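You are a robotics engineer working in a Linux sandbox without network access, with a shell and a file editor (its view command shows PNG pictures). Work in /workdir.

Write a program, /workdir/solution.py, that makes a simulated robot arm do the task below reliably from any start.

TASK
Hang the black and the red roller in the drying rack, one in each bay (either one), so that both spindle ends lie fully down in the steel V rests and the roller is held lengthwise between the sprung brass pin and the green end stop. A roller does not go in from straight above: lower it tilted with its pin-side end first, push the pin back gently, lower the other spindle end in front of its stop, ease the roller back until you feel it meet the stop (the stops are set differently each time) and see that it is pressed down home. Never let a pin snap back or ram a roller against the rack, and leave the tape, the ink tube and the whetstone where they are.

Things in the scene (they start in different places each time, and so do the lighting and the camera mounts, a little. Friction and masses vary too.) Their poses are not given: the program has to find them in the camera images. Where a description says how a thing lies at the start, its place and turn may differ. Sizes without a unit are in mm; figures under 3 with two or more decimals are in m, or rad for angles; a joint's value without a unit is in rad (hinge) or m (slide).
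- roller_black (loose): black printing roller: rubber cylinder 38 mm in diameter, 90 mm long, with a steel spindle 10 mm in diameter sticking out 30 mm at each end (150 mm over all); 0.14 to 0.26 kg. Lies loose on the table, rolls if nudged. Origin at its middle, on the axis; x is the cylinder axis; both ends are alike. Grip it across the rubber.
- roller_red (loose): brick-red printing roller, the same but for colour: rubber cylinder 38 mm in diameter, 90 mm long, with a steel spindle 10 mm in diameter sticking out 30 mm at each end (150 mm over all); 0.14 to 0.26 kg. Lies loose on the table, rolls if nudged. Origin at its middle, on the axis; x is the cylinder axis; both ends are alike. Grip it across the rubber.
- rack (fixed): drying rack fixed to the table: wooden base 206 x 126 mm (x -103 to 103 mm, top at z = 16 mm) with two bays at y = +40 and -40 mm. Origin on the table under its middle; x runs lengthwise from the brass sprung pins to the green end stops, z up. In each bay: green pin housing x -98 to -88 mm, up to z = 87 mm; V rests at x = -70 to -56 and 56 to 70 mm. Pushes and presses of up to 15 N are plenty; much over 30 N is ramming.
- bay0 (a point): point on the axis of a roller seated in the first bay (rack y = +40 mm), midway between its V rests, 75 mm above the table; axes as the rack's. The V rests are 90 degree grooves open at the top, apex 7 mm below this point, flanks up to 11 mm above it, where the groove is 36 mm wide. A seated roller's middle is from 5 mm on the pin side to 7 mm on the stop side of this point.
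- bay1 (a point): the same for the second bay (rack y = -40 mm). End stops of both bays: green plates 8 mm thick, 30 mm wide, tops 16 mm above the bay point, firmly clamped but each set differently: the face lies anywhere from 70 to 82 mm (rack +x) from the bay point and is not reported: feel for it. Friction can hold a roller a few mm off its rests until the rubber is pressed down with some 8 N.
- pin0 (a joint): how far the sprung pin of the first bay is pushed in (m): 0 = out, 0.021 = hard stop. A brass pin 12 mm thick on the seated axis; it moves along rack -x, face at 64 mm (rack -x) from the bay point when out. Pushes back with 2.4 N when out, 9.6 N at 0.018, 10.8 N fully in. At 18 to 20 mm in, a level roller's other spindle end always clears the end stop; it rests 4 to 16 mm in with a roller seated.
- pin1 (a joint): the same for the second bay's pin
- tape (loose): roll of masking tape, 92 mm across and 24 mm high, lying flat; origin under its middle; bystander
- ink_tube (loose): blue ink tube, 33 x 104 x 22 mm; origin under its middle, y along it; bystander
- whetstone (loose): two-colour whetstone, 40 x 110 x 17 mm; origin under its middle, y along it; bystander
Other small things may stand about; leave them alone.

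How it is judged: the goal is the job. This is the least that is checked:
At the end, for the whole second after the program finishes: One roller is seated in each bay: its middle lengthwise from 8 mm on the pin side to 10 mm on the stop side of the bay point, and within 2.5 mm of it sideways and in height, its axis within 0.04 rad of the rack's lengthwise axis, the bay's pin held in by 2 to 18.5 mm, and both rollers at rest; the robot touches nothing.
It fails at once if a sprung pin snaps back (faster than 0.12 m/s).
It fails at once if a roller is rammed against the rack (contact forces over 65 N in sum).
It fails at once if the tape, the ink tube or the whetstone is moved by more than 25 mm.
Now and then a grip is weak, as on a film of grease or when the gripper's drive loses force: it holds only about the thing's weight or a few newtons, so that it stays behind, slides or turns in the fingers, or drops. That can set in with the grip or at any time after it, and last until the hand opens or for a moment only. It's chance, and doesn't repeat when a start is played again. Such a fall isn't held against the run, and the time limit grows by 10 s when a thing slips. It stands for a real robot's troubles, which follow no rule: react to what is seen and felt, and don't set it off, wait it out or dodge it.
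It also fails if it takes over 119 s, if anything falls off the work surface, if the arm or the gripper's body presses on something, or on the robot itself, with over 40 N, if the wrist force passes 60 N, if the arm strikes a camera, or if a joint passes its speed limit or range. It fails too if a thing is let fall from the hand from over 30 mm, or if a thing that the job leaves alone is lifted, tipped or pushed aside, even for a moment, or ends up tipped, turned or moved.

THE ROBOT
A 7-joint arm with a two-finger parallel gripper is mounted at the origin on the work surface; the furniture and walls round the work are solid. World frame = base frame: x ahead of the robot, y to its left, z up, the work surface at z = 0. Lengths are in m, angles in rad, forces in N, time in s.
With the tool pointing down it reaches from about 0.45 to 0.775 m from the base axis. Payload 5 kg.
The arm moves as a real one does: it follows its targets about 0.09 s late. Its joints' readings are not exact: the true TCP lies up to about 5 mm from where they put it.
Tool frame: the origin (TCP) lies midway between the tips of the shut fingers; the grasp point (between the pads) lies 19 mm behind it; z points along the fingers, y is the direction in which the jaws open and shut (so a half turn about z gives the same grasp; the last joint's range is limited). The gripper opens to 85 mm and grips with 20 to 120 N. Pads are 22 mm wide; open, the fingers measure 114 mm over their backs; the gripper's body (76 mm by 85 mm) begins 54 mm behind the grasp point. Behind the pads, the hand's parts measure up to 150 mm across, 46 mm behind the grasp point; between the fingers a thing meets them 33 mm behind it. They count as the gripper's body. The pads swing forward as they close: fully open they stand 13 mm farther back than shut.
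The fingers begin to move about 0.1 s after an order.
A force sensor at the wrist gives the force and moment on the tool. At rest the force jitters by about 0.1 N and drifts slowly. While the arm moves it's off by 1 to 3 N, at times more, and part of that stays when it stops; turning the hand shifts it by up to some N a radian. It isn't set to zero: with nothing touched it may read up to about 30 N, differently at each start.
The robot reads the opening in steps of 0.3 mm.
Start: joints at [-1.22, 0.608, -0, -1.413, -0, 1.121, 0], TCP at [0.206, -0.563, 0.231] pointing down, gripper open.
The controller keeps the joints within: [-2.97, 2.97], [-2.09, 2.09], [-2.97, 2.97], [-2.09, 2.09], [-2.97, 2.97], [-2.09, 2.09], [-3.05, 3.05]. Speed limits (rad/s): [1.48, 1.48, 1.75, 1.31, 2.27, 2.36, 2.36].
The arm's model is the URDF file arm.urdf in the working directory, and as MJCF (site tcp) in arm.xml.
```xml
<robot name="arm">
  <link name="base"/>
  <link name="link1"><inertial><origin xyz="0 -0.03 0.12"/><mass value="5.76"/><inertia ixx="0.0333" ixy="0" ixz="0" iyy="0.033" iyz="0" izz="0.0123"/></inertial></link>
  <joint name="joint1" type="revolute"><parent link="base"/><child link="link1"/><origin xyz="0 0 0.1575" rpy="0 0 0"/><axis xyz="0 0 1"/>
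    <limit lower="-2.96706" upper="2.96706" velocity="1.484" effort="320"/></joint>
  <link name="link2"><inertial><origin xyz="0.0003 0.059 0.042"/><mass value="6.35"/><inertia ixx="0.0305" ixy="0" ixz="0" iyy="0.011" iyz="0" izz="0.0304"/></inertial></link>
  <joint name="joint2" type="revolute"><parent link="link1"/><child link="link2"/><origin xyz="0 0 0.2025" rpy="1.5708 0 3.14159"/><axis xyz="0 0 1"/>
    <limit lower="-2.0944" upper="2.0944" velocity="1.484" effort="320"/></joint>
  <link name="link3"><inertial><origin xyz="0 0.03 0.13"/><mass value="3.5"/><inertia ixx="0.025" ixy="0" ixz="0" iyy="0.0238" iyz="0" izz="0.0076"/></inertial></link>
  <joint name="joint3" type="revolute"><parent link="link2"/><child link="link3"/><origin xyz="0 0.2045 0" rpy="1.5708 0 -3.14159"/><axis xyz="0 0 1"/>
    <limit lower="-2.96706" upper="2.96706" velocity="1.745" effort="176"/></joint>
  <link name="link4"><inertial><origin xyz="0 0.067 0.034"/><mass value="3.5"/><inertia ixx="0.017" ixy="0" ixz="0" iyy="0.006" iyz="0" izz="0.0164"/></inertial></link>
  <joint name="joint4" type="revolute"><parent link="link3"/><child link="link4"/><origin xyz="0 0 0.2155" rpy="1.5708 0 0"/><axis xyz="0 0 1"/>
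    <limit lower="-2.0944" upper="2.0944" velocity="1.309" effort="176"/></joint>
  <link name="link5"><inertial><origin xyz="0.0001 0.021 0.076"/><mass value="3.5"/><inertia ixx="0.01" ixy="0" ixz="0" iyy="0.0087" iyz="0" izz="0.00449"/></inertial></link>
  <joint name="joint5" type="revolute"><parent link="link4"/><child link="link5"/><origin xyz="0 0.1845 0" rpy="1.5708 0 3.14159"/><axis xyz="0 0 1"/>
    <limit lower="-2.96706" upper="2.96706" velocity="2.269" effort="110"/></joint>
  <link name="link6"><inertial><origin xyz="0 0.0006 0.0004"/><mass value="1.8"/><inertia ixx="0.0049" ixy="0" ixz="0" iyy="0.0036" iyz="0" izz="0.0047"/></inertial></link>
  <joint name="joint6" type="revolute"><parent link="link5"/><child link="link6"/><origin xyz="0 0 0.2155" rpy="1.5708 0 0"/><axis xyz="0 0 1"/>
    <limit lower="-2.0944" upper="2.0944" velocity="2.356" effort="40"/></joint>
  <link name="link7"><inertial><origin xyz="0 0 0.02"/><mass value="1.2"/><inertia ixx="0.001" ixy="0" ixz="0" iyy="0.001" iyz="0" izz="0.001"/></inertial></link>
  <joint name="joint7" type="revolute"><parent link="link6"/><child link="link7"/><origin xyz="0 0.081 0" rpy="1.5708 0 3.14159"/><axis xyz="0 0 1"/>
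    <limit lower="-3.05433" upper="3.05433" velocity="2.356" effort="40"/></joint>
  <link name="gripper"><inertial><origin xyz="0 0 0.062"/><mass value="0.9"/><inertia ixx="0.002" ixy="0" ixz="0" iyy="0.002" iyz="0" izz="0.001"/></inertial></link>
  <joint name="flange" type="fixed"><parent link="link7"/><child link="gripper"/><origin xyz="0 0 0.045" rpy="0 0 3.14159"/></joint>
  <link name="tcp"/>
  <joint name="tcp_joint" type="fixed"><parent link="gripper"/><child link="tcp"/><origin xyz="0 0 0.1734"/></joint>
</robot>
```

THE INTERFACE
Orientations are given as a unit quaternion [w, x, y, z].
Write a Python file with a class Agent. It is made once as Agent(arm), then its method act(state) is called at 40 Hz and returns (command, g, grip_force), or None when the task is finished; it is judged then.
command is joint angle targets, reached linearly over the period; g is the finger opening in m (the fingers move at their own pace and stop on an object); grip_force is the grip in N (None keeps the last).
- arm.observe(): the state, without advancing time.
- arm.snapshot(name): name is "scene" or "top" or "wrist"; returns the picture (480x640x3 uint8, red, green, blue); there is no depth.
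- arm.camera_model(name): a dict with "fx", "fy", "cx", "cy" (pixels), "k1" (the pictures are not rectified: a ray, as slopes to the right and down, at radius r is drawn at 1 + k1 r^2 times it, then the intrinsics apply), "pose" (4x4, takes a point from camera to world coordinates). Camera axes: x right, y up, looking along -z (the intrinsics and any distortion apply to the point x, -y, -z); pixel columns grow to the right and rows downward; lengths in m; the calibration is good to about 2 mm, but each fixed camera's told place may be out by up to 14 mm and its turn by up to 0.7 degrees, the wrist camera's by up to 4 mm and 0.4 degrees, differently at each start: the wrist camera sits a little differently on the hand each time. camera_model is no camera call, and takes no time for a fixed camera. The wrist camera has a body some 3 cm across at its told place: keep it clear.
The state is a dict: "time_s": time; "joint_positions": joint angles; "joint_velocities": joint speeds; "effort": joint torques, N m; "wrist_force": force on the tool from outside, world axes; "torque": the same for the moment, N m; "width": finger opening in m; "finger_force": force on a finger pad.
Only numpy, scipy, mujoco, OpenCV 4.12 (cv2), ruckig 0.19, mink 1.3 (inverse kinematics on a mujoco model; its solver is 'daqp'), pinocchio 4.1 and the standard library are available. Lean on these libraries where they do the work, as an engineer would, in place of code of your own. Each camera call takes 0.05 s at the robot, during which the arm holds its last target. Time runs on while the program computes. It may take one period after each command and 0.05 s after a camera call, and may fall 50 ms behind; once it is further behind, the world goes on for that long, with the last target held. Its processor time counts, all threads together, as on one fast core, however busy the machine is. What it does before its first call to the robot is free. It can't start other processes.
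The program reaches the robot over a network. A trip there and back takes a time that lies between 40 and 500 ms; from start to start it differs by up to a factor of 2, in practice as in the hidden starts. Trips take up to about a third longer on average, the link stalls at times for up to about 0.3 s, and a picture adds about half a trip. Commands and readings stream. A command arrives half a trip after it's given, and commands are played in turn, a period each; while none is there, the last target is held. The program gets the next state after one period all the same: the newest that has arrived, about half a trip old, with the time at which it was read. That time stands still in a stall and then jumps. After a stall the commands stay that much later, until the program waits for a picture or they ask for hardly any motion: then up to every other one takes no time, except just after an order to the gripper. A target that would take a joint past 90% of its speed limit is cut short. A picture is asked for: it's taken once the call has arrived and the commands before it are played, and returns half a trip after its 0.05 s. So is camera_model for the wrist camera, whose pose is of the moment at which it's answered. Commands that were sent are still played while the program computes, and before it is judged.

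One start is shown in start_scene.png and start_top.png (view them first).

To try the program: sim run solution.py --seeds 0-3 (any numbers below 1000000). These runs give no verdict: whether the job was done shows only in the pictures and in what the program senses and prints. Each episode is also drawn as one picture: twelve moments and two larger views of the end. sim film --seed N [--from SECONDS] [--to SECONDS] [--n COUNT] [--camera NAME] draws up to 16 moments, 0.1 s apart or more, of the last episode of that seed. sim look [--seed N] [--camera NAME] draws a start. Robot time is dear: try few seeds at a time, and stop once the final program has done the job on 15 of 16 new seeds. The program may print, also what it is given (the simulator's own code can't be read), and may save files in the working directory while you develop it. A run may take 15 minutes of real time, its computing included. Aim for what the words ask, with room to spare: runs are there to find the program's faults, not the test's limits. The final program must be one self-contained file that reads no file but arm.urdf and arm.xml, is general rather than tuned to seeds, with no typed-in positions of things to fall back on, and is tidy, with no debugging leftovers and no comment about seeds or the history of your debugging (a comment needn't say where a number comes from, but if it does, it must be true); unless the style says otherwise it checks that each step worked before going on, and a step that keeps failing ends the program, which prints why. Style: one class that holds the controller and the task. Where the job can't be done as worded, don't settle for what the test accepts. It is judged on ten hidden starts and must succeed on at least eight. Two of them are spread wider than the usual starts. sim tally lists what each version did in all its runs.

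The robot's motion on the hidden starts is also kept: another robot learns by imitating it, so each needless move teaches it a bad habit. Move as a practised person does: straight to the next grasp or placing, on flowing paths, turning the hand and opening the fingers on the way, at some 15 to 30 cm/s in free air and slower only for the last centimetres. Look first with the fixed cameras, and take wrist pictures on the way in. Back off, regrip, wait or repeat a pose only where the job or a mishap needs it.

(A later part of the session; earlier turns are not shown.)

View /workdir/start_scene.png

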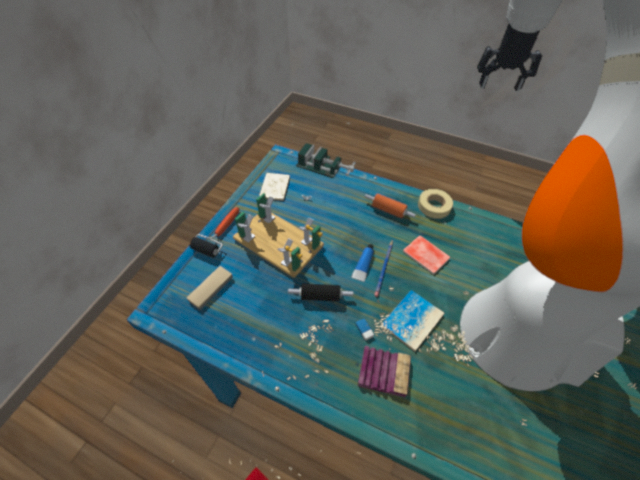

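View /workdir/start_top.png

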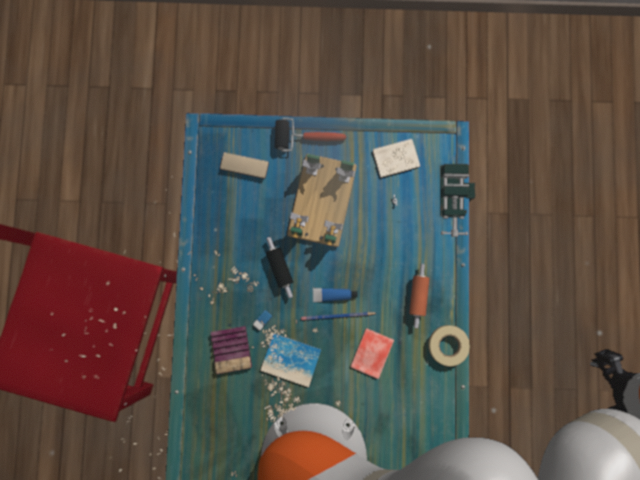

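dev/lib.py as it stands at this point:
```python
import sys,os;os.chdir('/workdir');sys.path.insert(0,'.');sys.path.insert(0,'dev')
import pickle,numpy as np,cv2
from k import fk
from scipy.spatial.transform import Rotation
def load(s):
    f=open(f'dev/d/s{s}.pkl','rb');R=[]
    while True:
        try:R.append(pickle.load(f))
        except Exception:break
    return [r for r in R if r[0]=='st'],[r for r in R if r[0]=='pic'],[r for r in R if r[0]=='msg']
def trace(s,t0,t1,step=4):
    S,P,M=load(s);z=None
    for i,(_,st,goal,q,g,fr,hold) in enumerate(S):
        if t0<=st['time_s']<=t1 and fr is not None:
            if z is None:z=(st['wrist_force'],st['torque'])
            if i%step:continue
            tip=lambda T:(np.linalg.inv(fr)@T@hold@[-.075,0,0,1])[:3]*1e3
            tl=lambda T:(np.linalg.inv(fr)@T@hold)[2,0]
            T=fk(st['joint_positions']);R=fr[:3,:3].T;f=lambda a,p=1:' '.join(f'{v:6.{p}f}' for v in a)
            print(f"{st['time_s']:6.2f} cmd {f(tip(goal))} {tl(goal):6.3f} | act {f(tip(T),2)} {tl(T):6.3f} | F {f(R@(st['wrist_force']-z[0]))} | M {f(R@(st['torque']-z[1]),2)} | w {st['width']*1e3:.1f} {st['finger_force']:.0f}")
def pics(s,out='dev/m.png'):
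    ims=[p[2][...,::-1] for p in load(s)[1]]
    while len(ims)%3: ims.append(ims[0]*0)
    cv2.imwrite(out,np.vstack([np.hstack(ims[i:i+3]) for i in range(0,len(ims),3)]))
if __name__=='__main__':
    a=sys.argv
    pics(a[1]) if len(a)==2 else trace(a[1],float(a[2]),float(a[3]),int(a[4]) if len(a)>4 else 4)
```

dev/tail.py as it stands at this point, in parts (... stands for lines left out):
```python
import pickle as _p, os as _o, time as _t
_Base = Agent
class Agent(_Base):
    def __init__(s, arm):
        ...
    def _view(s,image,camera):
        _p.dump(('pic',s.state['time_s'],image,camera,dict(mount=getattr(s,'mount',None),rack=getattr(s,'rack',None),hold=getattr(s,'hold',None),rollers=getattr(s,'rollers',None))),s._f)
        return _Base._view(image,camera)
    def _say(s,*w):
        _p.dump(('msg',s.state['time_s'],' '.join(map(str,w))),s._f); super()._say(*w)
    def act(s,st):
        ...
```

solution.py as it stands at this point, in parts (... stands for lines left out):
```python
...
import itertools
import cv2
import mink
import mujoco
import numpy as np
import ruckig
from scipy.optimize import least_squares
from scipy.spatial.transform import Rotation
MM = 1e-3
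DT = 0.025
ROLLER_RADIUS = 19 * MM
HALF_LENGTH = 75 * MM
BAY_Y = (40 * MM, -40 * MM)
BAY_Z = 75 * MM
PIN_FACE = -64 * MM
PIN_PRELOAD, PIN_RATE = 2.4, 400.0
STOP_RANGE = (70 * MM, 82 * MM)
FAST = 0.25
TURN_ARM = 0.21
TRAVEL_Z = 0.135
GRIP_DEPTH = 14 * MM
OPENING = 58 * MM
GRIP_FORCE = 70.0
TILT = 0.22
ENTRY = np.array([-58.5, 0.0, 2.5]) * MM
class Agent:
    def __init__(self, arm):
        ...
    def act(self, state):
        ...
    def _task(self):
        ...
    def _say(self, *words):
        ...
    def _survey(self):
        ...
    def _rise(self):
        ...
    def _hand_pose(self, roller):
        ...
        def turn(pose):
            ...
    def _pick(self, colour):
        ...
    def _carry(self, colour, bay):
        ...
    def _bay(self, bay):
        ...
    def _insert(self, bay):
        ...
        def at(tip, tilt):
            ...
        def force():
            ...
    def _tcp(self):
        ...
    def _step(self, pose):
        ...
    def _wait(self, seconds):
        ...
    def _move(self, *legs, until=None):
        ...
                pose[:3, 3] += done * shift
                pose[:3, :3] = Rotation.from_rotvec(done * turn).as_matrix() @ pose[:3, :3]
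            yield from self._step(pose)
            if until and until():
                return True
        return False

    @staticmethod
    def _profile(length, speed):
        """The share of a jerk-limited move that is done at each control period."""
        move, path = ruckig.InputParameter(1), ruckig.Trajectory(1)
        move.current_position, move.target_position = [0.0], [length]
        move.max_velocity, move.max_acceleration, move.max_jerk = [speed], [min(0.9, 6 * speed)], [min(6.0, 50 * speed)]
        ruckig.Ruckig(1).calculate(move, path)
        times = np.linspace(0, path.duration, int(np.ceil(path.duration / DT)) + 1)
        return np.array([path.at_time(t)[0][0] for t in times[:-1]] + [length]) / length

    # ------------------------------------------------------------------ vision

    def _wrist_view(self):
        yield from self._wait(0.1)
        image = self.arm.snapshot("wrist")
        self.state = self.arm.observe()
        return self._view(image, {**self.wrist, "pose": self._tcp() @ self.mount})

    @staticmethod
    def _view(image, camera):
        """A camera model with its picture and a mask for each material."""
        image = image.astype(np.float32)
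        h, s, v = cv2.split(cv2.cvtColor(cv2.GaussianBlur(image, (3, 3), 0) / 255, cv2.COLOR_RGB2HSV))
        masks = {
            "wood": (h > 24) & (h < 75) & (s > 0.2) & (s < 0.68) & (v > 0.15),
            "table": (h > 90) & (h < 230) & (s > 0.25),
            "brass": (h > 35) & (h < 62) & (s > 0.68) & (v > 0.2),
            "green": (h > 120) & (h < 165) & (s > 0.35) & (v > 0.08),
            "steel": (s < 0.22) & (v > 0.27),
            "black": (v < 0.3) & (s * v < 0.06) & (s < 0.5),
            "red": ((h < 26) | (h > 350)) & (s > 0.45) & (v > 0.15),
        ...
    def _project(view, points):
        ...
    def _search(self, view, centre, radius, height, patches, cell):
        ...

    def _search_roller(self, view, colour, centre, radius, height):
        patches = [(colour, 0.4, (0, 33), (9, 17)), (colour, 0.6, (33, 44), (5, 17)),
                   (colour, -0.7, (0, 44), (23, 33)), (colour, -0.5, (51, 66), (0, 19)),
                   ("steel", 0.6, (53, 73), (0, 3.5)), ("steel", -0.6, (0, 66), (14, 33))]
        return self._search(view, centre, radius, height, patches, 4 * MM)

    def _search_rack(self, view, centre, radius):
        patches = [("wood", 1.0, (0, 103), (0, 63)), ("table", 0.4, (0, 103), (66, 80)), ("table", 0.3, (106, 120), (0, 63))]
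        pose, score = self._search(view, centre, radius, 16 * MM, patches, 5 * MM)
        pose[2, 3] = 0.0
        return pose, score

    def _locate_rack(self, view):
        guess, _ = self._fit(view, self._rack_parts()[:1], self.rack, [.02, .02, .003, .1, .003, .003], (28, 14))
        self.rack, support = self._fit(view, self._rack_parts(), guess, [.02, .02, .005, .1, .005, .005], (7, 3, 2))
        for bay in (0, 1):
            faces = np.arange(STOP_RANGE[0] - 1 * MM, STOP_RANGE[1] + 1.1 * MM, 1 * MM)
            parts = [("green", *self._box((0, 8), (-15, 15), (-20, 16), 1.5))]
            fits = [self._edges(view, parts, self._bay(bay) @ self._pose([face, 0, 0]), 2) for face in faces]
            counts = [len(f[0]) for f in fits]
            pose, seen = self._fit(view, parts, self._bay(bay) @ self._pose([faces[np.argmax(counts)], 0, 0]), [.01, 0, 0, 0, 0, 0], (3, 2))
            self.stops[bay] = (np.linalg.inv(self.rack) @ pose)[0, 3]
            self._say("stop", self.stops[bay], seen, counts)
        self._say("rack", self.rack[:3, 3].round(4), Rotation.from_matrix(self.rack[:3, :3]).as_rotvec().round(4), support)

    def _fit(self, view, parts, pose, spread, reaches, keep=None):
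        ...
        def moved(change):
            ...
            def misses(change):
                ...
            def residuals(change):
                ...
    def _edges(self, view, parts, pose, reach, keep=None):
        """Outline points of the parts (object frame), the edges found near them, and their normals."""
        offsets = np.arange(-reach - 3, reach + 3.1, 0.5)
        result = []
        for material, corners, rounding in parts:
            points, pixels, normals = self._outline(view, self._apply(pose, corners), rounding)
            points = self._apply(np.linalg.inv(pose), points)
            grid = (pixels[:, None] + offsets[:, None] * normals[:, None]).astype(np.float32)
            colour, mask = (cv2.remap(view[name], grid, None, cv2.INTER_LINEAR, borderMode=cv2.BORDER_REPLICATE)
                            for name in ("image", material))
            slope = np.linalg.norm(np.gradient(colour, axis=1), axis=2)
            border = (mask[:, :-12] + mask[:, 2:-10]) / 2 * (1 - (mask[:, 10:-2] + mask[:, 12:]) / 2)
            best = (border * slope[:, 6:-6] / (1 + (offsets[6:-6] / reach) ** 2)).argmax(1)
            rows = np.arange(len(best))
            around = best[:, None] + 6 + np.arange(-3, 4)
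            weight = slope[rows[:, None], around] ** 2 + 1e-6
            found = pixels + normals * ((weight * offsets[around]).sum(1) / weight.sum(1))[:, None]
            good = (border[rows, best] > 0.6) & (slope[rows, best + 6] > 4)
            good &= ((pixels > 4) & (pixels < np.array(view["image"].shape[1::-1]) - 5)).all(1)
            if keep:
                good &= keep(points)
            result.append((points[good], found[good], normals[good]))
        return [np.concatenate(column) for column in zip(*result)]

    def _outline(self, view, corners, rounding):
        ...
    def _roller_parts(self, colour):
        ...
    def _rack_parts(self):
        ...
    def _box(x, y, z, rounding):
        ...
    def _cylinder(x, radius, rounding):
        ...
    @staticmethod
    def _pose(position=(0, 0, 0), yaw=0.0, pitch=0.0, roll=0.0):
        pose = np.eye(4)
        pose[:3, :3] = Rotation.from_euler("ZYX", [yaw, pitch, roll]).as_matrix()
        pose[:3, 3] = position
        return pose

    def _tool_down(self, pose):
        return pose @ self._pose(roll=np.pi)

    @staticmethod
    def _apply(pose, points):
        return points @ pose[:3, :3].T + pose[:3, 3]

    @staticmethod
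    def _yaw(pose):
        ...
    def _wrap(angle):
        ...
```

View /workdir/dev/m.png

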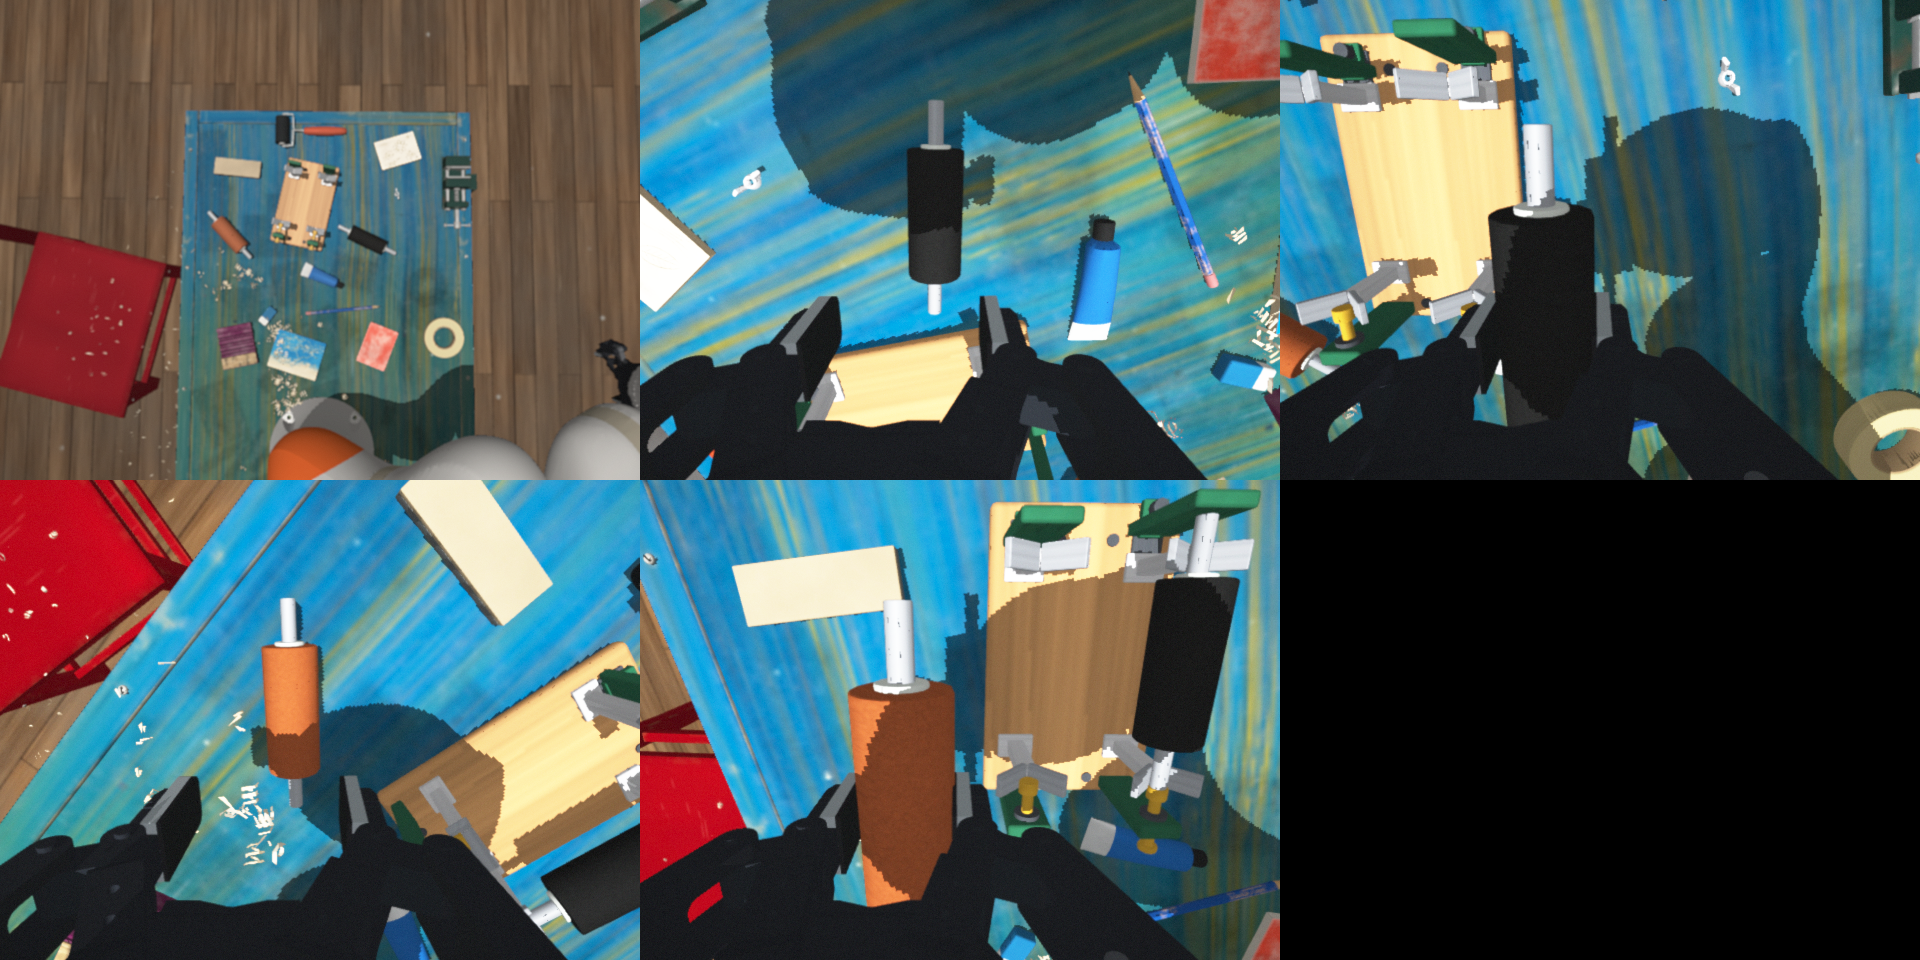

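```bash
cd /workdir; cp solution.py dev/v1.py; python3 - <<'E'
s=open('solution.py').read()
tail=s[s.index("    @staticmethod\n    def _profile"):]
head='''"""Hang the black and the red roller in the drying rack.

The top camera gives the rough layout. A wrist picture on the way in fixes each roller, and a
second one shows the held roller and the rack together, so that the errors of the arm and of the
camera mount cancel. The pin, the end stop and the V rests are then felt with the wrist sensor.

Poses are 4x4 matrices. A roller's frame has x along its axis and z up. The steps of the task are
generators that yield once per control period.
"""
import collections
import itertools

import cv2
import mink
import mujoco
import numpy as np
import ruckig
from scipy.optimize import least_squares
from scipy.spatial.transform import Rotation

MM = 1e-3
DT = 0.025
TIME_LIMIT = 119.0
TRIES = 5                           # per roller

# Rollers and rack; x and z of the bay's parts are measured from the bay point.
ROLLER_RADIUS = 19 * MM
HALF_LENGTH = 75 * MM
BAY_Y = (40 * MM, -40 * MM)
BAY_Z = 75 * MM
REST_X = 63 * MM
PIN_FACE = -64 * MM
PIN_PRELOAD, PIN_RATE = 2.4, 400.0  # N, N/m
STOP_RANGE = (70 * MM, 82 * MM)
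STOP_TOP = 16 * MM
WORK_AREA = ((0.5, 0.0), 0.48)      # centre and half side of the square searched in the top picture

# Hand and motion.
FAST = 0.25                         # m/s in free air
TURN_ARM = 0.21                     # a turn of 1 rad is timed like a move of this length
TRAVEL_Z = 0.13                     # TCP height at which hand and roller clear the rack
GRIP_DEPTH = 14 * MM                # roller axis behind the TCP
OPENING = 58 * MM
FIRM_GRIP, LIGHT_GRIP = 70.0, 20.0
SENSOR_DEPTH = 0.21                 # the wrist moment is taken this far behind the TCP

# Hanging a roller.
TILT = 0.22
ENTRY = np.array([-58.5, 0.0, 2.5]) * MM    # spindle tip just in front of the pin
HOVER = 1.5 * MM                    # height of the level roller above its seat
STOP_GAP = 3 * MM                   # room left between the spindle and the stop while lowering
DEEPEST_PUSH = 18.8 * MM
PRESS = 13.0                        # N
STIFFNESS = np.array([13e3, 12e3, 26e3, 200.0, 200.0])  # held roller on the rack: x, y, z, pitch, yaw


class Agent:
    def __init__(self, arm):
        cv2.setNumThreads(1)
        self.arm = arm
        model = mujoco.MjModel.from_xml_path("arm.xml")
        self.target = mink.Configuration(model)
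        self.actual = mink.Configuration(model)
        # Position outweighs orientation: close to the base the hand leans rather than fall short.
        self.reach = mink.FrameTask("tcp", "site", position_cost=1.0, orientation_cost=0.05)
        self.elbow_up = mink.PostureTask(model, cost=[0, 0, 0.01, 0, 0, 0, 0])
        self.elbow_up.set_target(np.zeros(7))
        self.limits = [mink.ConfigurationLimit(model, min_distance_from_limits=0.025)]
        self.rack_parts = self._rack_parts()

        self.state = None
        self.goal = None                            # commanded tool pose
        self.opening, self.grip = 0.085, FIRM_GRIP
        self.sent = collections.deque(maxlen=48)    # latest joint targets, newest first
        self.lag = 20                               # periods from a target to its reading

        self.wrist = self.mount = None              # wrist camera model, and its pose on the tool
        self.rack = None
        self.rack_seen = False                      # whether the wrist camera has fixed the rack
        self.top_error = None                       # wrist camera's places less the top camera's
        self.rollers = {}                           # last known poses
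        self.spots = {}                             # where the rollers lay at the start
        self.bays = {}
        self.hung = set()
        self.hold = None                            # held roller's pose in the tool frame
        self.task = self._task()

    def act(self, state):
        self.state = state
        try:
            next(self.task)
        except StopIteration:
            return None
        except RuntimeError as error:
            self._say(f"giving up: {error}")
            return None
        self.sent.appendleft(self.target.q.copy())
        if np.linalg.norm(state["joint_velocities"]) > 0.05:
            self.lag = 1 + int(np.linalg.norm(np.array(self.sent) - state["joint_positions"], axis=1).argmin())
        return self.sent[0], self.opening, self.grip

    def _say(self, text):
        print(f"{self.state['time_s']:5.1f} s: {text}")

    # ------------------------------------------------------------------ the task

    def _task(self):
        self.target.update(self.state["joint_positions"])
        self.goal = self._tcp()
        self._survey()
        order = sorted(self.rollers, key=lambda colour: self._distance(self.rollers[colour], self.goal))
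        left_first = sorted(order, key=lambda colour: -self._relative(self.rack, self.rollers[colour])[1, 3])
        self.bays = {colour: bay for bay, colour in enumerate(left_first)}
        tries = collections.Counter()
        while len(self.hung) < len(order):
            colour = next(colour for colour in order if colour not in self.hung)
            if tries[colour] == TRIES or self.state["time_s"] > TIME_LIMIT - 8:
                raise RuntimeError(f"the {colour} roller is not hung after {tries[colour]} tries")
            yield from self._hang(colour, disturbed=tries[colour] > 0)
            tries[colour] += 1
            if len(self.hung) == len(order):
                yield from self._inspect()
        self._say("both rollers are seated")

    def _survey(self):
        """Find the rack and both rollers with the top camera."""
        view = self._top_view()
        self.wrist = self.arm.camera_model("wrist")
        self.mount = self._relative(self._tcp(), self.wrist["pose"])
        guess, score = self._search_rack(view)
        if score < 0.8:
            raise RuntimeError("the top camera does not show the rack")
        self.rack, _ = self._fit(view, self.rack_parts[:1], guess, [.02, .02, 0, .2, 0, 0], (5, 3))
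        for colour in ("black", "red"):
            self.rollers[colour], score = self._search_roller(view, colour, *WORK_AREA, ROLLER_RADIUS)
            if score < 0.8:
                raise RuntimeError(f"the top camera does not show the {colour} roller")

    def _hang(self, colour, disturbed):
        """One try at a roller, from wherever it lies. It ends with an open, empty hand."""
        roller = yield from self._find(colour, disturbed)
        if roller is None:
            return
        bay = self._bay_under(roller)
        if bay is not None and bay != self.bays[colour]:
            self.bays = {name: 1 - index for name, index in self.bays.items()}
        if not (yield from self._grasp(roller, slowly=disturbed)):
            self._say(f"the fingers missed the {colour} roller")
            yield from self._release()
            return
        if bay is not None and self._behind_stop(self._bay(bay), roller):
            done = yield from self._seat(self._bay(bay))
        else:
            if bay is not None:
                yield from self._back_out(self._bay(bay), 20 * MM)
            done = yield from self._carry_and_insert(colour)
        if done:
            self.hung.add(colour)
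            self.rollers[colour] = self.goal @ self.hold
            self._say(f"the {colour} roller is pressed home in bay {self.bays[colour]}")
        yield from self._release()

    def _find(self, colour, disturbed):
        """Stop above the roller and fix its pose; if it is not there, ask the top camera again."""
        look = self._facing(self.rollers[colour])
        look = self._pose([*look[:2, 3], TRAVEL_Z + look[2, 3] - ROLLER_RADIUS], self._yaw(look), roll=np.pi)
        self.opening = OPENING
        yield from self._move(self._rise(0.04), (look @ self._pose([-0.015, 0, 0]), FAST, 0))
        roller = self._locate_roller((yield from self._wrist_view()), colour, disturbed)
        while disturbed and roller is not None and self.state["time_s"] < TIME_LIMIT:
            earlier, self.rollers[colour] = roller, roller
            roller = self._locate_roller((yield from self._wrist_view()), colour, disturbed)
            if roller is not None and self._distance(roller, earlier) < 2 * MM:     # it has stopped rolling
                break
        if roller is None:
            self._say(f"the {colour} roller is not where expected, looking from the top")
            aside = self._pose(yaw=-np.copysign(0.9, self.goal[1, 3]) if False else np.copysign(1.0, self.goal[1, 3]))
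            yield from self._look_from_top(colour)
            return None
        if self.top_error is None:
            self.top_error = np.r_[(roller - self.rollers[colour])[:2, 3], 0]
            for pose in (self.rack, *self.rollers.values()):
                pose[:3, 3] += self.top_error
        self.rollers[colour] = roller
        self.spots.setdefault(colour, roller)
        return roller

    def _look_from_top(self, colour):
        """Swing the arm out of the top camera's way and search the whole table for a roller."""
        bearing = np.arctan2(self.goal[1, 3], self.goal[0, 3])
        for turn in np.linspace(bearing, -1.1, 3)[1:]:
            pass
        aside = self._pose(yaw=-1.1) @ self._pose([0.55, 0, 0.22], roll=np.pi)
        ahead = self._pose([0.55, 0, 0.22], roll=np.pi)
        yield from self._move(*([(ahead, FAST, 0.1)] if bearing > 0 else []), (aside, FAST, 0))
        roller, score = self._search_roller(self._top_view(), colour, *WORK_AREA, ROLLER_RADIUS)
        if self.top_error is not None:
            roller[:3, 3] += self.top_error
        self.rollers[colour] = roller
        if roller[1, 3] > 0:
            yield from self._move((ahead, FAST, 0))

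    def _grasp(self, roller, slowly):
        """Come down on the rubber, leaning away from the rack if it is close, and close the fingers."""
        roller = self._facing(roller)
        obstacles = self._obstacles()
        options = []
        for lean in (0, 0.1, -0.1, 0.2, -0.2, 0.3, -0.3):
            depth = GRIP_DEPTH - 18 * MM * abs(lean)        # keeps the lower finger off the table
            tool = roller @ self._pose(roll=np.pi + lean) @ self._pose([0, 0, depth])
            options.append((min(self._clearance(tool, obstacles), 10 * MM), tool))
        room, tool = max(options, key=lambda option: option[0])
        if room < -2 * MM:
            raise RuntimeError("the roller lies where the fingers cannot reach it")
        above = tool @ self._pose([0, 0, -0.09])
        if slowly:
            free = self.state["wrist_force"]
            legs = (above, FAST, 0.02), (tool @ self._pose([0, 0, -0.03]), FAST, 0.005), (tool, 0.03, 0)
            if (yield from self._move(*legs, until=lambda: self.state["wrist_force"][2] - free[2] > 12)):
                yield from self._move((self.goal @ self._pose([0, 0, -0.02]), FAST, 0))
                return False
        else:
            yield from self._move((above, FAST, 0.025), (tool, 0.2, 0))
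        held = self._relative(self.target.get_transform_frame_to_world("tcp", "site").as_matrix(), roller)
        self.hold = self._pose([0, 0, held[2, 3]], pitch=-np.arcsin(held[2, 0]), roll=np.pi)
        return (yield from self._close())

    def _close(self):
        self.opening, self.grip = 0.0, FIRM_GRIP
        for _ in range(round(1.5 / DT)):
            yield
            if self.state["finger_force"] > FIRM_GRIP / 2:
                break
        return self._holding()

    def _holding(self):
        return 33 * MM < self.state["width"] < 41 * MM

    def _release(self):
        self.opening = OPENING
        yield from self._wait(0.2)

    def _carry_and_insert(self, colour):
        """Take the held roller to its bay and hang it. After a mishap it is laid back on the table."""
        bay = self.bays[colour]
        far = np.linalg.norm((self.goal - self.rack)[:2, 3]) > 0.2
        look = self._bay(bay) @ self._pose([-0.03, np.copysign(0.06, BAY_Y[bay]), 0.085]) @ np.linalg.inv(self.hold)
        yield from self._move(self._rise(0.09 if far else 0.05), (look, FAST, 0),
                              until=lambda: not self._holding(), brake=0.3)
        if self._holding():
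            view = yield from self._wrist_view()
            if not self._locate_rack(view):
                yield from self._move((self._pose([0, 0, 0.06]) @ look, FAST, 0))
                view = yield from self._wrist_view()
                if not self._locate_rack(view):
                    raise RuntimeError("the wrist camera does not show the rack")
            self._check_hung(view)
            if self._locate_held(view, colour):
                frame = self._bay(bay)
                if (yield from self._insert(frame, self._locate_stop(view, frame))):
                    self.rollers[colour] = frame
                    return (yield from self._seat(frame))
                self.rollers[colour] = frame
        self._say(f"the {colour} roller did not stay put in the fingers")
        yield from self._lay_down(colour)
        return False

    def _lay_down(self, colour):
        """Bring a badly held roller back to its first place; the light grip lets it settle flat."""
        def lost():
            return self.state["width"] < 5 * MM

        tool = self._facing(self.spots[colour]) @ self._pose([0, 0, 1 * MM - GRIP_DEPTH], roll=np.pi)
        over = self._pose([0, 0, TRAVEL_Z]) @ tool
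        if not lost():
            yield from self._move(self._rise(0.02), (over, FAST, 0.01), until=lost, brake=0.3)
        if not lost():
            self.grip = LIGHT_GRIP
            self.rollers[colour] = self.spots[colour]
            yield from self._move((self._pose([0, 0, 0.04]) @ tool, 0.15, 0.01), (tool, 0.04, 0))

    def _insert(self, frame, stop):
        """Push the pin back with the tilted roller, lower the far end and ease up to the stop.

        The force along the bay has to match the pin's spring all the way. If it does not, the roller
        has slipped or caught: it is backed out, unless it already lies behind the stop.
        """
        def tip_at(tip, tilt):
            return frame @ self._pose(tip, pitch=-tilt) @ self._pose([HALF_LENGTH, 0, 0]) @ np.linalg.inv(self.hold)

        unloaded, odd = [], collections.deque(maxlen=4)

        def amiss():
            tip = self._apply(self._relative(frame, self._tcp() @ self.hold), np.array([-HALF_LENGTH, 0, 0]))
            force = frame[:3, :3].T @ self.state["wrist_force"]
            if np.linalg.norm(tip - ENTRY) < 2.5 * MM:
                unloaded.append(force)
                self.free_force = np.median(unloaded, axis=0)
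            if not unloaded or tip[0] > PIN_FACE - 2 * MM:
                return False
            force = force - self.free_force
            spring = PIN_PRELOAD + PIN_RATE * (PIN_FACE - tip[0])
            odd.append(not -3.0 < force[0] - spring < 7.0 or np.hypot(*force[1:]) > 12)
            return sum(odd) == odd.maxlen

        self.frame = frame
        self.free_force = frame[:3, :3].T @ self.state["wrist_force"]
        nearest = STOP_RANGE[0] if stop is None else stop
        deepest = max(nearest - STOP_GAP - 2 * HALF_LENGTH, PIN_FACE - DEEPEST_PUSH)
        level = [(tip_at([deepest, 0, HOVER], 0), 0.04, 1 * MM),
                 (tip_at([nearest - 2 * HALF_LENGTH - 0.3 * MM, 0, HOVER], 0), 0.015, 0)]
        yield from self._move((tip_at(ENTRY + [0.003, 0, 0.035], TILT), FAST, 0.015), (tip_at(ENTRY, TILT), 0.08, 0))
        tripped = yield from self._move((tip_at([deepest + 0.7 * MM, 0, ENTRY[2]], TILT), 0.025, 0), *level, until=amiss)
        if not tripped:
            return True
        self._say("the push on the pin feels wrong")
        if self._behind_stop(frame, self._tcp() @ self.hold):
            yield from self._move(level[1])
            return True
        yield from self._move((tip_at([deepest + 0.7 * MM, 0, ENTRY[2]], TILT), 0.06, 0))
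        yield from self._back_out(frame, ENTRY[0] - deepest)
        return False

    def _back_out(self, frame, distance):
        """Draw the tilted roller along the bay, slowly enough for the pin to follow."""
        yield from self._move((self._pose(frame[:3, :3] @ [distance, 0, 1 * MM]) @ self.goal, 0.02, 0))

    def _seat(self, frame):
        """Feel for the stop and press the roller home; if the fingers slide, grip afresh and repeat."""
        start = self.goal
        if (yield from self._feel_home(frame)):
            return True
        self._say("the roller gives way in the fingers, gripping afresh")
        yield from self._release()
        yield from self._move((start, 0.03, 0))
        yield from self._wait(self.lag * DT)
        self.free_force = frame[:3, :3].T @ self.state["wrist_force"]
        return (yield from self._close()) and (yield from self._feel_home(frame))

    def _feel_home(self, frame):
        """Force control of the held roller: along the bay until the stop carries the pin's push, then
        down until both V rests bear on it, yielding sideways into the grooves.

        Readings are late, so the steps whose effect has not been read yet are taken off the next one.
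        """
        start = self._relative(frame, self.goal @ self.hold)
        farthest = STOP_RANGE[1] - HALF_LENGTH + 3 * MM - start[0, 3]
        offset = np.zeros(5)                        # x, y, z, pitch, yaw
        steps, loads = [], collections.deque(maxlen=3)
        resting = None                              # load just before the press begins
        for tick in range(round(14 / DT)):
            read_at = self.state["time_s"]
            yield from self._step(frame @ self._pose(offset[:3] + start[:3, 3], offset[4], offset[3])
                                  @ self._pose(-start[:3, 3]) @ start @ np.linalg.inv(self.hold))
            if self.state["time_s"] == read_at:     # the link has stalled
                continue
            loads.append(self._load(frame, resting))
            load = np.mean(loads, axis=0)
            if resting is None and tick > self.lag and load[0] < 1.5:
                resting = self.state["wrist_force"], self.state["torque"]
                loads.clear()
                continue
            error = load - [-1.0, 0, PRESS, 0, 0]
            if resting is None:
                error[1:] = 0
            else:
                ends = load[2] / 2 + np.array([1, -1]) * load[3] / (2 * REST_X)
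                sideways = load[1] / 2 + np.array([-1, 1]) * load[4] / (2 * REST_X)
                if load[2] > PRESS - 3 and ends.min() > 3.5 and (abs(sideways) < 0.4 * ends).all() and load[0] < 2:
                    return True
            pending = np.sum(steps[-self.lag - 2:], axis=0)
            steps.append(0.2 * (error / STIFFNESS - pending))
            offset += steps[-1]
            if offset[0] > farthest or start[2, 3] + offset[2] < -3 * MM or abs(offset[3:]).max() > 0.06:
                break
        return False

    def _load(self, frame, resting):
        """Force on the held roller and its pitch and yaw moments, in the bay's axes.

        The lengthwise force counts from the free hand's reading, the rest from `resting`.
        """
        force, torque = self.state["wrist_force"], self.state["torque"]
        lengthwise = frame[:3, 0] @ force - self.free_force[0]
        if resting is None:
            return np.array([lengthwise, 0, 0, 0, 0])
        force, torque = force - resting[0], torque - resting[1]
        torque = torque + np.cross(self.goal[:3, :3] @ ([0, 0, -SENSOR_DEPTH] - self.hold[:3, 3]), force)
        return np.r_[lengthwise, (force @ frame[:3, :3])[1:], (torque @ frame[:3, :3])[1:]]

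    def _inspect(self):
        """Lift the hand clear and see that both rollers lie in their seats."""
        look = self.rack @ self._pose([-0.01, 0, TRAVEL_Z + 0.02], roll=np.pi)
        yield from self._move(self._rise(0.04), (look, FAST, 0))
        view = yield from self._wrist_view()
        if self._locate_rack(view):
            self._check_hung(view)

    def _check_hung(self, view):
        for colour in sorted(self.hung):
            frame = self._bay(self.bays[colour])
            roller, support = self._fit(view, self._roller_parts(colour), frame, [.01, .005, .005, .05, .05, 0], (12, 6, 3, 2))
            off = self._relative(frame, roller)
            self._dbg("check", colour, off[:3, 3] * 1e3, off[1:3, 0], support)
            if support < 30 or abs(off[1:3, 3]).max() > 2.5 * MM or abs(off[1:3, 0]).max() > 0.035:
                self._say(f"the {colour} roller does not look seated")
                self.hung.remove(colour)

    def _dbg(self, *words):
        pass

    # ------------------------------------------------------------------ geometry of the scene

    def _bay(self, bay):
        return self.rack @ self._pose([0, BAY_Y[bay], BAY_Z])

    def _bay_under(self, roller):
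        """The bay in whose pin-side rest a spindle end of the roller lies, if any."""
        for bay in (0, 1):
            tips = self._tips(self._bay(bay), roller)
            if tips[0, 0] < -REST_X + 7 * MM and np.hypot(*tips[0, 1:]) < 12 * MM:
                return bay
        return None

    def _behind_stop(self, frame, roller):
        """Whether the roller's far end is down in front of the stop's face, so that the pin is held."""
        far = self._tips(frame, roller)[1]
        return far[2] < STOP_TOP and abs(far[1]) < 15 * MM

    def _tips(self, frame, roller):
        """The two spindle tips in a bay's frame, the pin side first."""
        tips = self._apply(self._relative(frame, roller), np.array([[-HALF_LENGTH, 0, 0], [HALF_LENGTH, 0, 0]]))
        return tips[tips[:, 0].argsort()]

    def _facing(self, roller):
        """Of a roller's two equal frames, the one that the hand reaches, and takes to the rack, with less turning."""
        def turning(pose):
            return sum(weight * abs(self._wrap(self._yaw(pose) - self._yaw(other)))
                       for weight, other in ((1.0, self.goal), (1.1, self.rack)))
        return min((roller, roller @ self._pose(yaw=np.pi)), key=turning)

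    def _obstacles(self):
        """Corner points of what stands on the rack."""
        points = [self._apply(self.rack, corners) for _, corners, _ in self.rack_parts[1:]]
        stop, _ = self._box((70, 90), (-15, 15), (-20, 16), 0)
        points += [self._apply(self._bay(bay), stop) for bay in (0, 1)]
        points += [self._apply(self._bay(self.bays[colour]), self._cylinder((x, x + 30), 19, 0)[0])
                   for colour in self.hung for x in (-45, 15)]
        return np.concatenate(points)

    def _clearance(self, tool, points):
        """Roughly how far the points stay from the opened hand as it comes in along its axis."""
        x, y, z = self._apply(np.linalg.inv(tool), points).T
        half_width = np.interp(-z, [0.035, 0.062], [OPENING / 2 + 0.015, 0.073])
        fingers = np.max([abs(x) - np.interp(-z, [0.035, 0.05], [0.012, 0.02]), abs(y) - half_width, z], axis=0)
        body = np.max([abs(x) - 0.043, abs(y) - 0.043, z + 0.073], axis=0)
        return min(fingers.min(), body.min())

    # ------------------------------------------------------------------ motion

    def _tcp(self):
        self.actual.update(self.state["joint_positions"])
        return self.actual.get_transform_frame_to_world("tcp", "site").as_matrix()

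    def _step(self, pose):
        self.goal = pose
        self.reach.set_target(mink.SE3.from_matrix(pose))
        for _ in range(2):
            change = mink.solve_ik(self.target, [self.reach, self.elbow_up], 1.0, "daqp", 1e-7, limits=self.limits)
            self.target.integrate_inplace(change, 1.0)
        yield

    def _wait(self, seconds):
        for _ in range(round(seconds / DT)):
            yield

    def _rise(self, blend):
        """A leg straight up to travelling height."""
        return self._pose([0, 0, max(TRAVEL_Z - self.goal[2, 3], 0)]) @ self.goal, FAST, blend

    def _move(self, *legs, until=None, brake=DT):
        """Run straight legs (pose, speed, blend), each beginning `blend` metres before the last one ends.

        Once `until` holds, the motion stops within `brake` seconds and True is returned.
        """
        start = previous = self.goal
        plan, begin = [], 0
        for pose, speed, blend in legs:
            shift = pose[:3, 3] - previous[:3, 3]
            turn = Rotation.from_matrix(pose[:3, :3] @ previous[:3, :3].T).as_rotvec()
            length = max(np.linalg.norm(shift), TURN_ARM * np.linalg.norm(turn))
            previous = pose
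            if length > 1e-6:
                share = self._profile(length, speed)
                plan.append((begin + np.arange(len(share)), share, shift, turn))
                begin += np.searchsorted(share, 1 - blend / length)
        clock, rate, tripped = 0.0, 1.0, False
        while rate > 0 and any(clock < ticks[-1] for ticks, *_ in plan):
            clock += rate
            pose = start.copy()
            for ticks, share, shift, turn in plan:
                done = np.interp(clock, ticks, share)
                pose[:3, 3] += done * shift
                pose[:3, :3] = Rotation.from_rotvec(done * turn).as_matrix() @ pose[:3, :3]
            yield from self._step(pose)
            tripped = tripped or bool(until and until())
            if tripped:
                rate -= DT / brake
        return tripped

'''
s=head+tail
a=s.index("    def _wrist_view"); b=s.index("    @staticmethod\n    def _view")
s=s[:a]+'''    def _top_view(self):
        return self._view(self.arm.snapshot("top"), self.arm.camera_model("top"))

    def _wrist_view(self):
        yield from self._wait(0.075)
        image = self.arm.snapshot("wrist")
        self.state = self.arm.observe()
        return self._view(image, {**self.wrist, "pose": self._tcp() @ self.mount})

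    def _locate_roller(self, view, colour, anywhere):
        """A roller's pose near its last known place: flat on the table, or else at any height and slant."""
        parts, centre = self._roller_parts(colour), self.rollers[colour][:2, 3]
        guess, _ = self._search_roller(view, colour, centre, 0.2 if anywhere else 0.14, ROLLER_RADIUS)
        best, support = self._fit(view, parts, guess, [.01, .01, .003, .1, 0, 0], (8, 4, 2, 2))
        flat = abs(best[2, 3] - ROLLER_RADIUS) < 9 * MM
        self._dbg("roller", colour, best[:3, 3], support, self.rollers[colour][:3, 3])
        if flat:
            best[2, 3] = (best[2, 3] + ROLLER_RADIUS) / 2       # camera and joints err about equally
        else:
            support = 0
        if anywhere:
            support *= 1.15
            for height in (0.035, 0.055, 0.075, 0.095):
                guess, _ = self._search_roller(view, colour, centre, 0.2, height)
                for pitch in (0, 0.25, -0.25):
                    roller, count = self._fit(view, parts, guess @ self._pose(pitch=pitch), [.01, .01, .01, .1, .1, 0], (12, 6, 3, 2))
                    if count > support and 0.015 < roller[2, 3] < 0.13:
                        best, support = roller, count
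            self._dbg("anywhere", best[:3, 3], best[:3, 0], support)
        return best if support >= 50 else None

    def _locate_held(self, view, colour):
        """Measure how the roller sits in the fingers; False if that is too far from how it was gripped."""
        def beyond_fingers(points):
            return points[:, 0] > 22 * MM

        tool, parts = view["pose"] @ np.linalg.inv(self.mount), self._roller_parts(colour)
        gripped = tool @ self.hold
        roller, _ = self._fit(view, parts, gripped, [.01, .005, .005, .01, 0, 0], (24, 12, 6, 3), beyond_fingers)
        turned, turned_support = self._fit(view, parts, roller, [.01, .005, .005, .01, .2, 0], (8, 4, 2), beyond_fingers)
        roller, support = self._fit(view, parts, roller, [.01, .005, .005, .01, .004, 0], (3, 2), beyond_fingers)
        slip = self._relative(gripped, turned)
        self._dbg("held", self._relative(gripped, roller)[:3, 3] * 1e3, self._relative(gripped, roller)[1:3, 0], support, "free", slip[:3, 3] * 1e3, slip[1:3, 0], turned_support)
        self.hold = self._relative(tool, roller)
        return support >= 35 and abs(slip[2, 0]) < 0.06 and (abs(self._relative(gripped, roller)[:3, 3]) < np.array([15, 8, 9]) * MM).all()

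    def _locate_rack(self, view):
        """Refine the rack's pose; False if the picture does not bear the result out."""
        guess = self.rack
        if not self.rack_seen:
            guess, _ = self._fit(view, self.rack_parts[:1], guess, [.02, .02, 0, .1, 0, 0], (28, 14))
        guess, _ = self._fit(view, self.rack_parts, guess, [.01, .01, 0, .05, 0, 0], (8,))
        rack, support = self._fit(view, self.rack_parts, guess, [.01, .01, .005, .05, .005, .005], (8, 4, 2, 2))
        self._dbg("rack", rack[:3, 3] * 1e3, Rotation.from_matrix(rack[:3, :3]).as_rotvec(), support, "was", self.rack[:3, 3] * 1e3, self._yaw(self.rack))
        if support < 130 or abs(rack[2, 3]) > 11 * MM or np.hypot(*rack[:2, 2]) > 0.03:
            return False
        self.rack, self.rack_seen = rack, True
        return True

    def _locate_stop(self, view, frame):
        """Where the stop's face seems to be along the bay, or None if it cannot be made out."""
        plate = [("green", *self._box((0, 8), (-15, 15), (-20, 16), 1.5))]
        fits = [self._fit(view, plate, frame @ self._pose([face, 0, 0]), [.01, 0, 0, 0, 0, 0], (4, 2))
                for face in np.linspace(*STOP_RANGE, 5)]
        pose, support = max(fits, key=lambda fit: fit[1])
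        face = self._relative(frame, pose)[0, 3]
        self._dbg("stop", face * 1e3, support, [(round(float(self._relative(frame, p)[0, 3]) * 1e3, 1), n) for p, n in fits])
        return face if support >= 15 and STOP_RANGE[0] - 2 * MM < face < STOP_RANGE[1] + 2 * MM else None

'''+s[b:]
a=s.index("    def _locate_rack(self, view):\n        guess, _"); b=s.index("    def _fit(")
s=s[:a]+s[b:]
s=s.replace("def _search_rack(self, view, centre, radius):","def _search_rack(self, view):").replace("self._search(view, centre, radius, 16 * MM","self._search(view, *WORK_AREA, 16 * MM")
s=s.replace('''    def _tool_down(self, pose):
        return pose @ self._pose(roll=np.pi)
''','''    @staticmethod
    def _relative(frame, pose):
        return np.linalg.solve(frame, pose)

    @staticmethod
    def _distance(first, second):
        return np.linalg.norm(first[:3, 3] - second[:3, 3])
''')
s=s.replace('''            border = (mask[:, :-12] + mask[:, 2:-10]) / 2 * (1 - (mask[:, 10:-2] + mask[:, 12:]) / 2)
''','''            # The base is seen against the table; any other edge of the wood is something in front of it.
            beyond = cv2.remap(view["table"], grid, None, cv2.INTER_LINEAR) if material == "wood" else 1 - mask
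            border = (mask[:, :-12] + mask[:, 2:-10]) * (beyond[:, 10:-2] + beyond[:, 12:]) / 4
''')
s=s.replace('''            aside = self._pose(yaw=-np.copysign(0.9, self.goal[1, 3]) if False else np.copysign(1.0, self.goal[1, 3]))
''','').replace('''        for turn in np.linspace(bearing, -1.1, 3)[1:]:
            pass
''','')
open('solution.py','w').write(s)
t=open('dev/tail.py').read()
t=t.replace("    def _say(s,*w):","""    def _dbg(s,*w):
        np.set_printoptions(precision=4,suppress=True); s._say(' '.join(str(np.round(x,4)) if isinstance(x,(float,np.ndarray)) else str(x) for x in w))
    def _say(s,*w):""")
open('dev/tail.py','w').write(t)
E
cat > dev/off.py <<'E'
from lib import *
import importlib,time,solution
from solution import *
np.set_printoptions(precision=4,suppress=True,linewidth=200)
class A(Agent):
    def _dbg(s,*w): print('  ',*w)
def overlay(a,view,items,im=None,k=2):
    big=cv2.resize(view['image'].astype(np.uint8)[...,::-1],None,fx=k,fy=k,interpolation=cv2.INTER_CUBIC)
    for parts,T in items:
        for m,c,r in parts:
            for p in a._outline(view,a._apply(T,c),r)[1]: cv2.circle(big,tuple(int(v) for v in (p+.5)*k),1,(255,0,255),-1)
        P,F,N=a._edges(view,parts,T,2)
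        for p in F: cv2.circle(big,tuple(int(v) for v in (p+.5)*k),1,(0,255,0),-1)
    return big
if __name__=='__main__':
    S,P,M=load(sys.argv[1]); out=[]
    for n,bay,col in ((2,1,'black'),(4,0,'red')):
        _,t,im,cam,d=P[n]; a=A(None); a.mount=d['mount']; a.rack=d['rack']; a.hold=d['hold']; a.rack_seen=n>2
        t=time.process_time(); v=a._view(im,cam); print(a._locate_rack(v),a._locate_held(v,col),a._locate_stop(v,a._bay(bay)),time.process_time()-t)
        if n>2: a.hung={'black'};a.bays={'black':1};a.state={'time_s':0};a._check_hung(v)
        out.append(overlay(a,v,[(a.rack_parts,a.rack),(a._roller_parts(col),cam['pose']@np.linalg.inv(a.mount)@a.hold)]))
    cv2.imwrite('dev/m.png',np.vstack(out))
E
python3 dev/off.py 0
```

View /workdir/dev/m.png

```text
   rack [574.1883  39.5598  -0.8675] [ 0.0028  0.0048 -0.2109] 239 was [579.2073  45.5142   0.    ] -0.2249286721539675
   held [-0.9781 -1.325  -1.3528] [ 0.0065 -0.0021] 73 free [-0.6112 -1.5137 -0.126 ] [ 0.0117 -0.0364] 79
   stop 82.1157659523634 30 [(70.0, 0), (73.0, 0), (76.3, 4), (82.0, 24), (82.1, 30)]
True True 0.0821157659523634 0.10220202
   rack [575.6981  38.3922  -0.6559] [-0.0063  0.0031 -0.214 ] 326 was [574.1839  39.5736  -0.8845] -0.21080609636379224
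   held [-3.5681 -1.3355 -0.9168] [ 0.0032 -0.0023] 64 free [-3.8479 -1.6608  1.2603] [ 0.0125 -0.0633] 70
   stop 74.57713754988657 28 [(73.1, 6), (74.6, 28), (74.6, 28), (74.9, 14), (82.0, 0)]
True False 0.07457713754988657 0.10870954999999993
   check black [ 6.8421 -0.7005 -0.0231] [-0.0061  0.0033] 141
```

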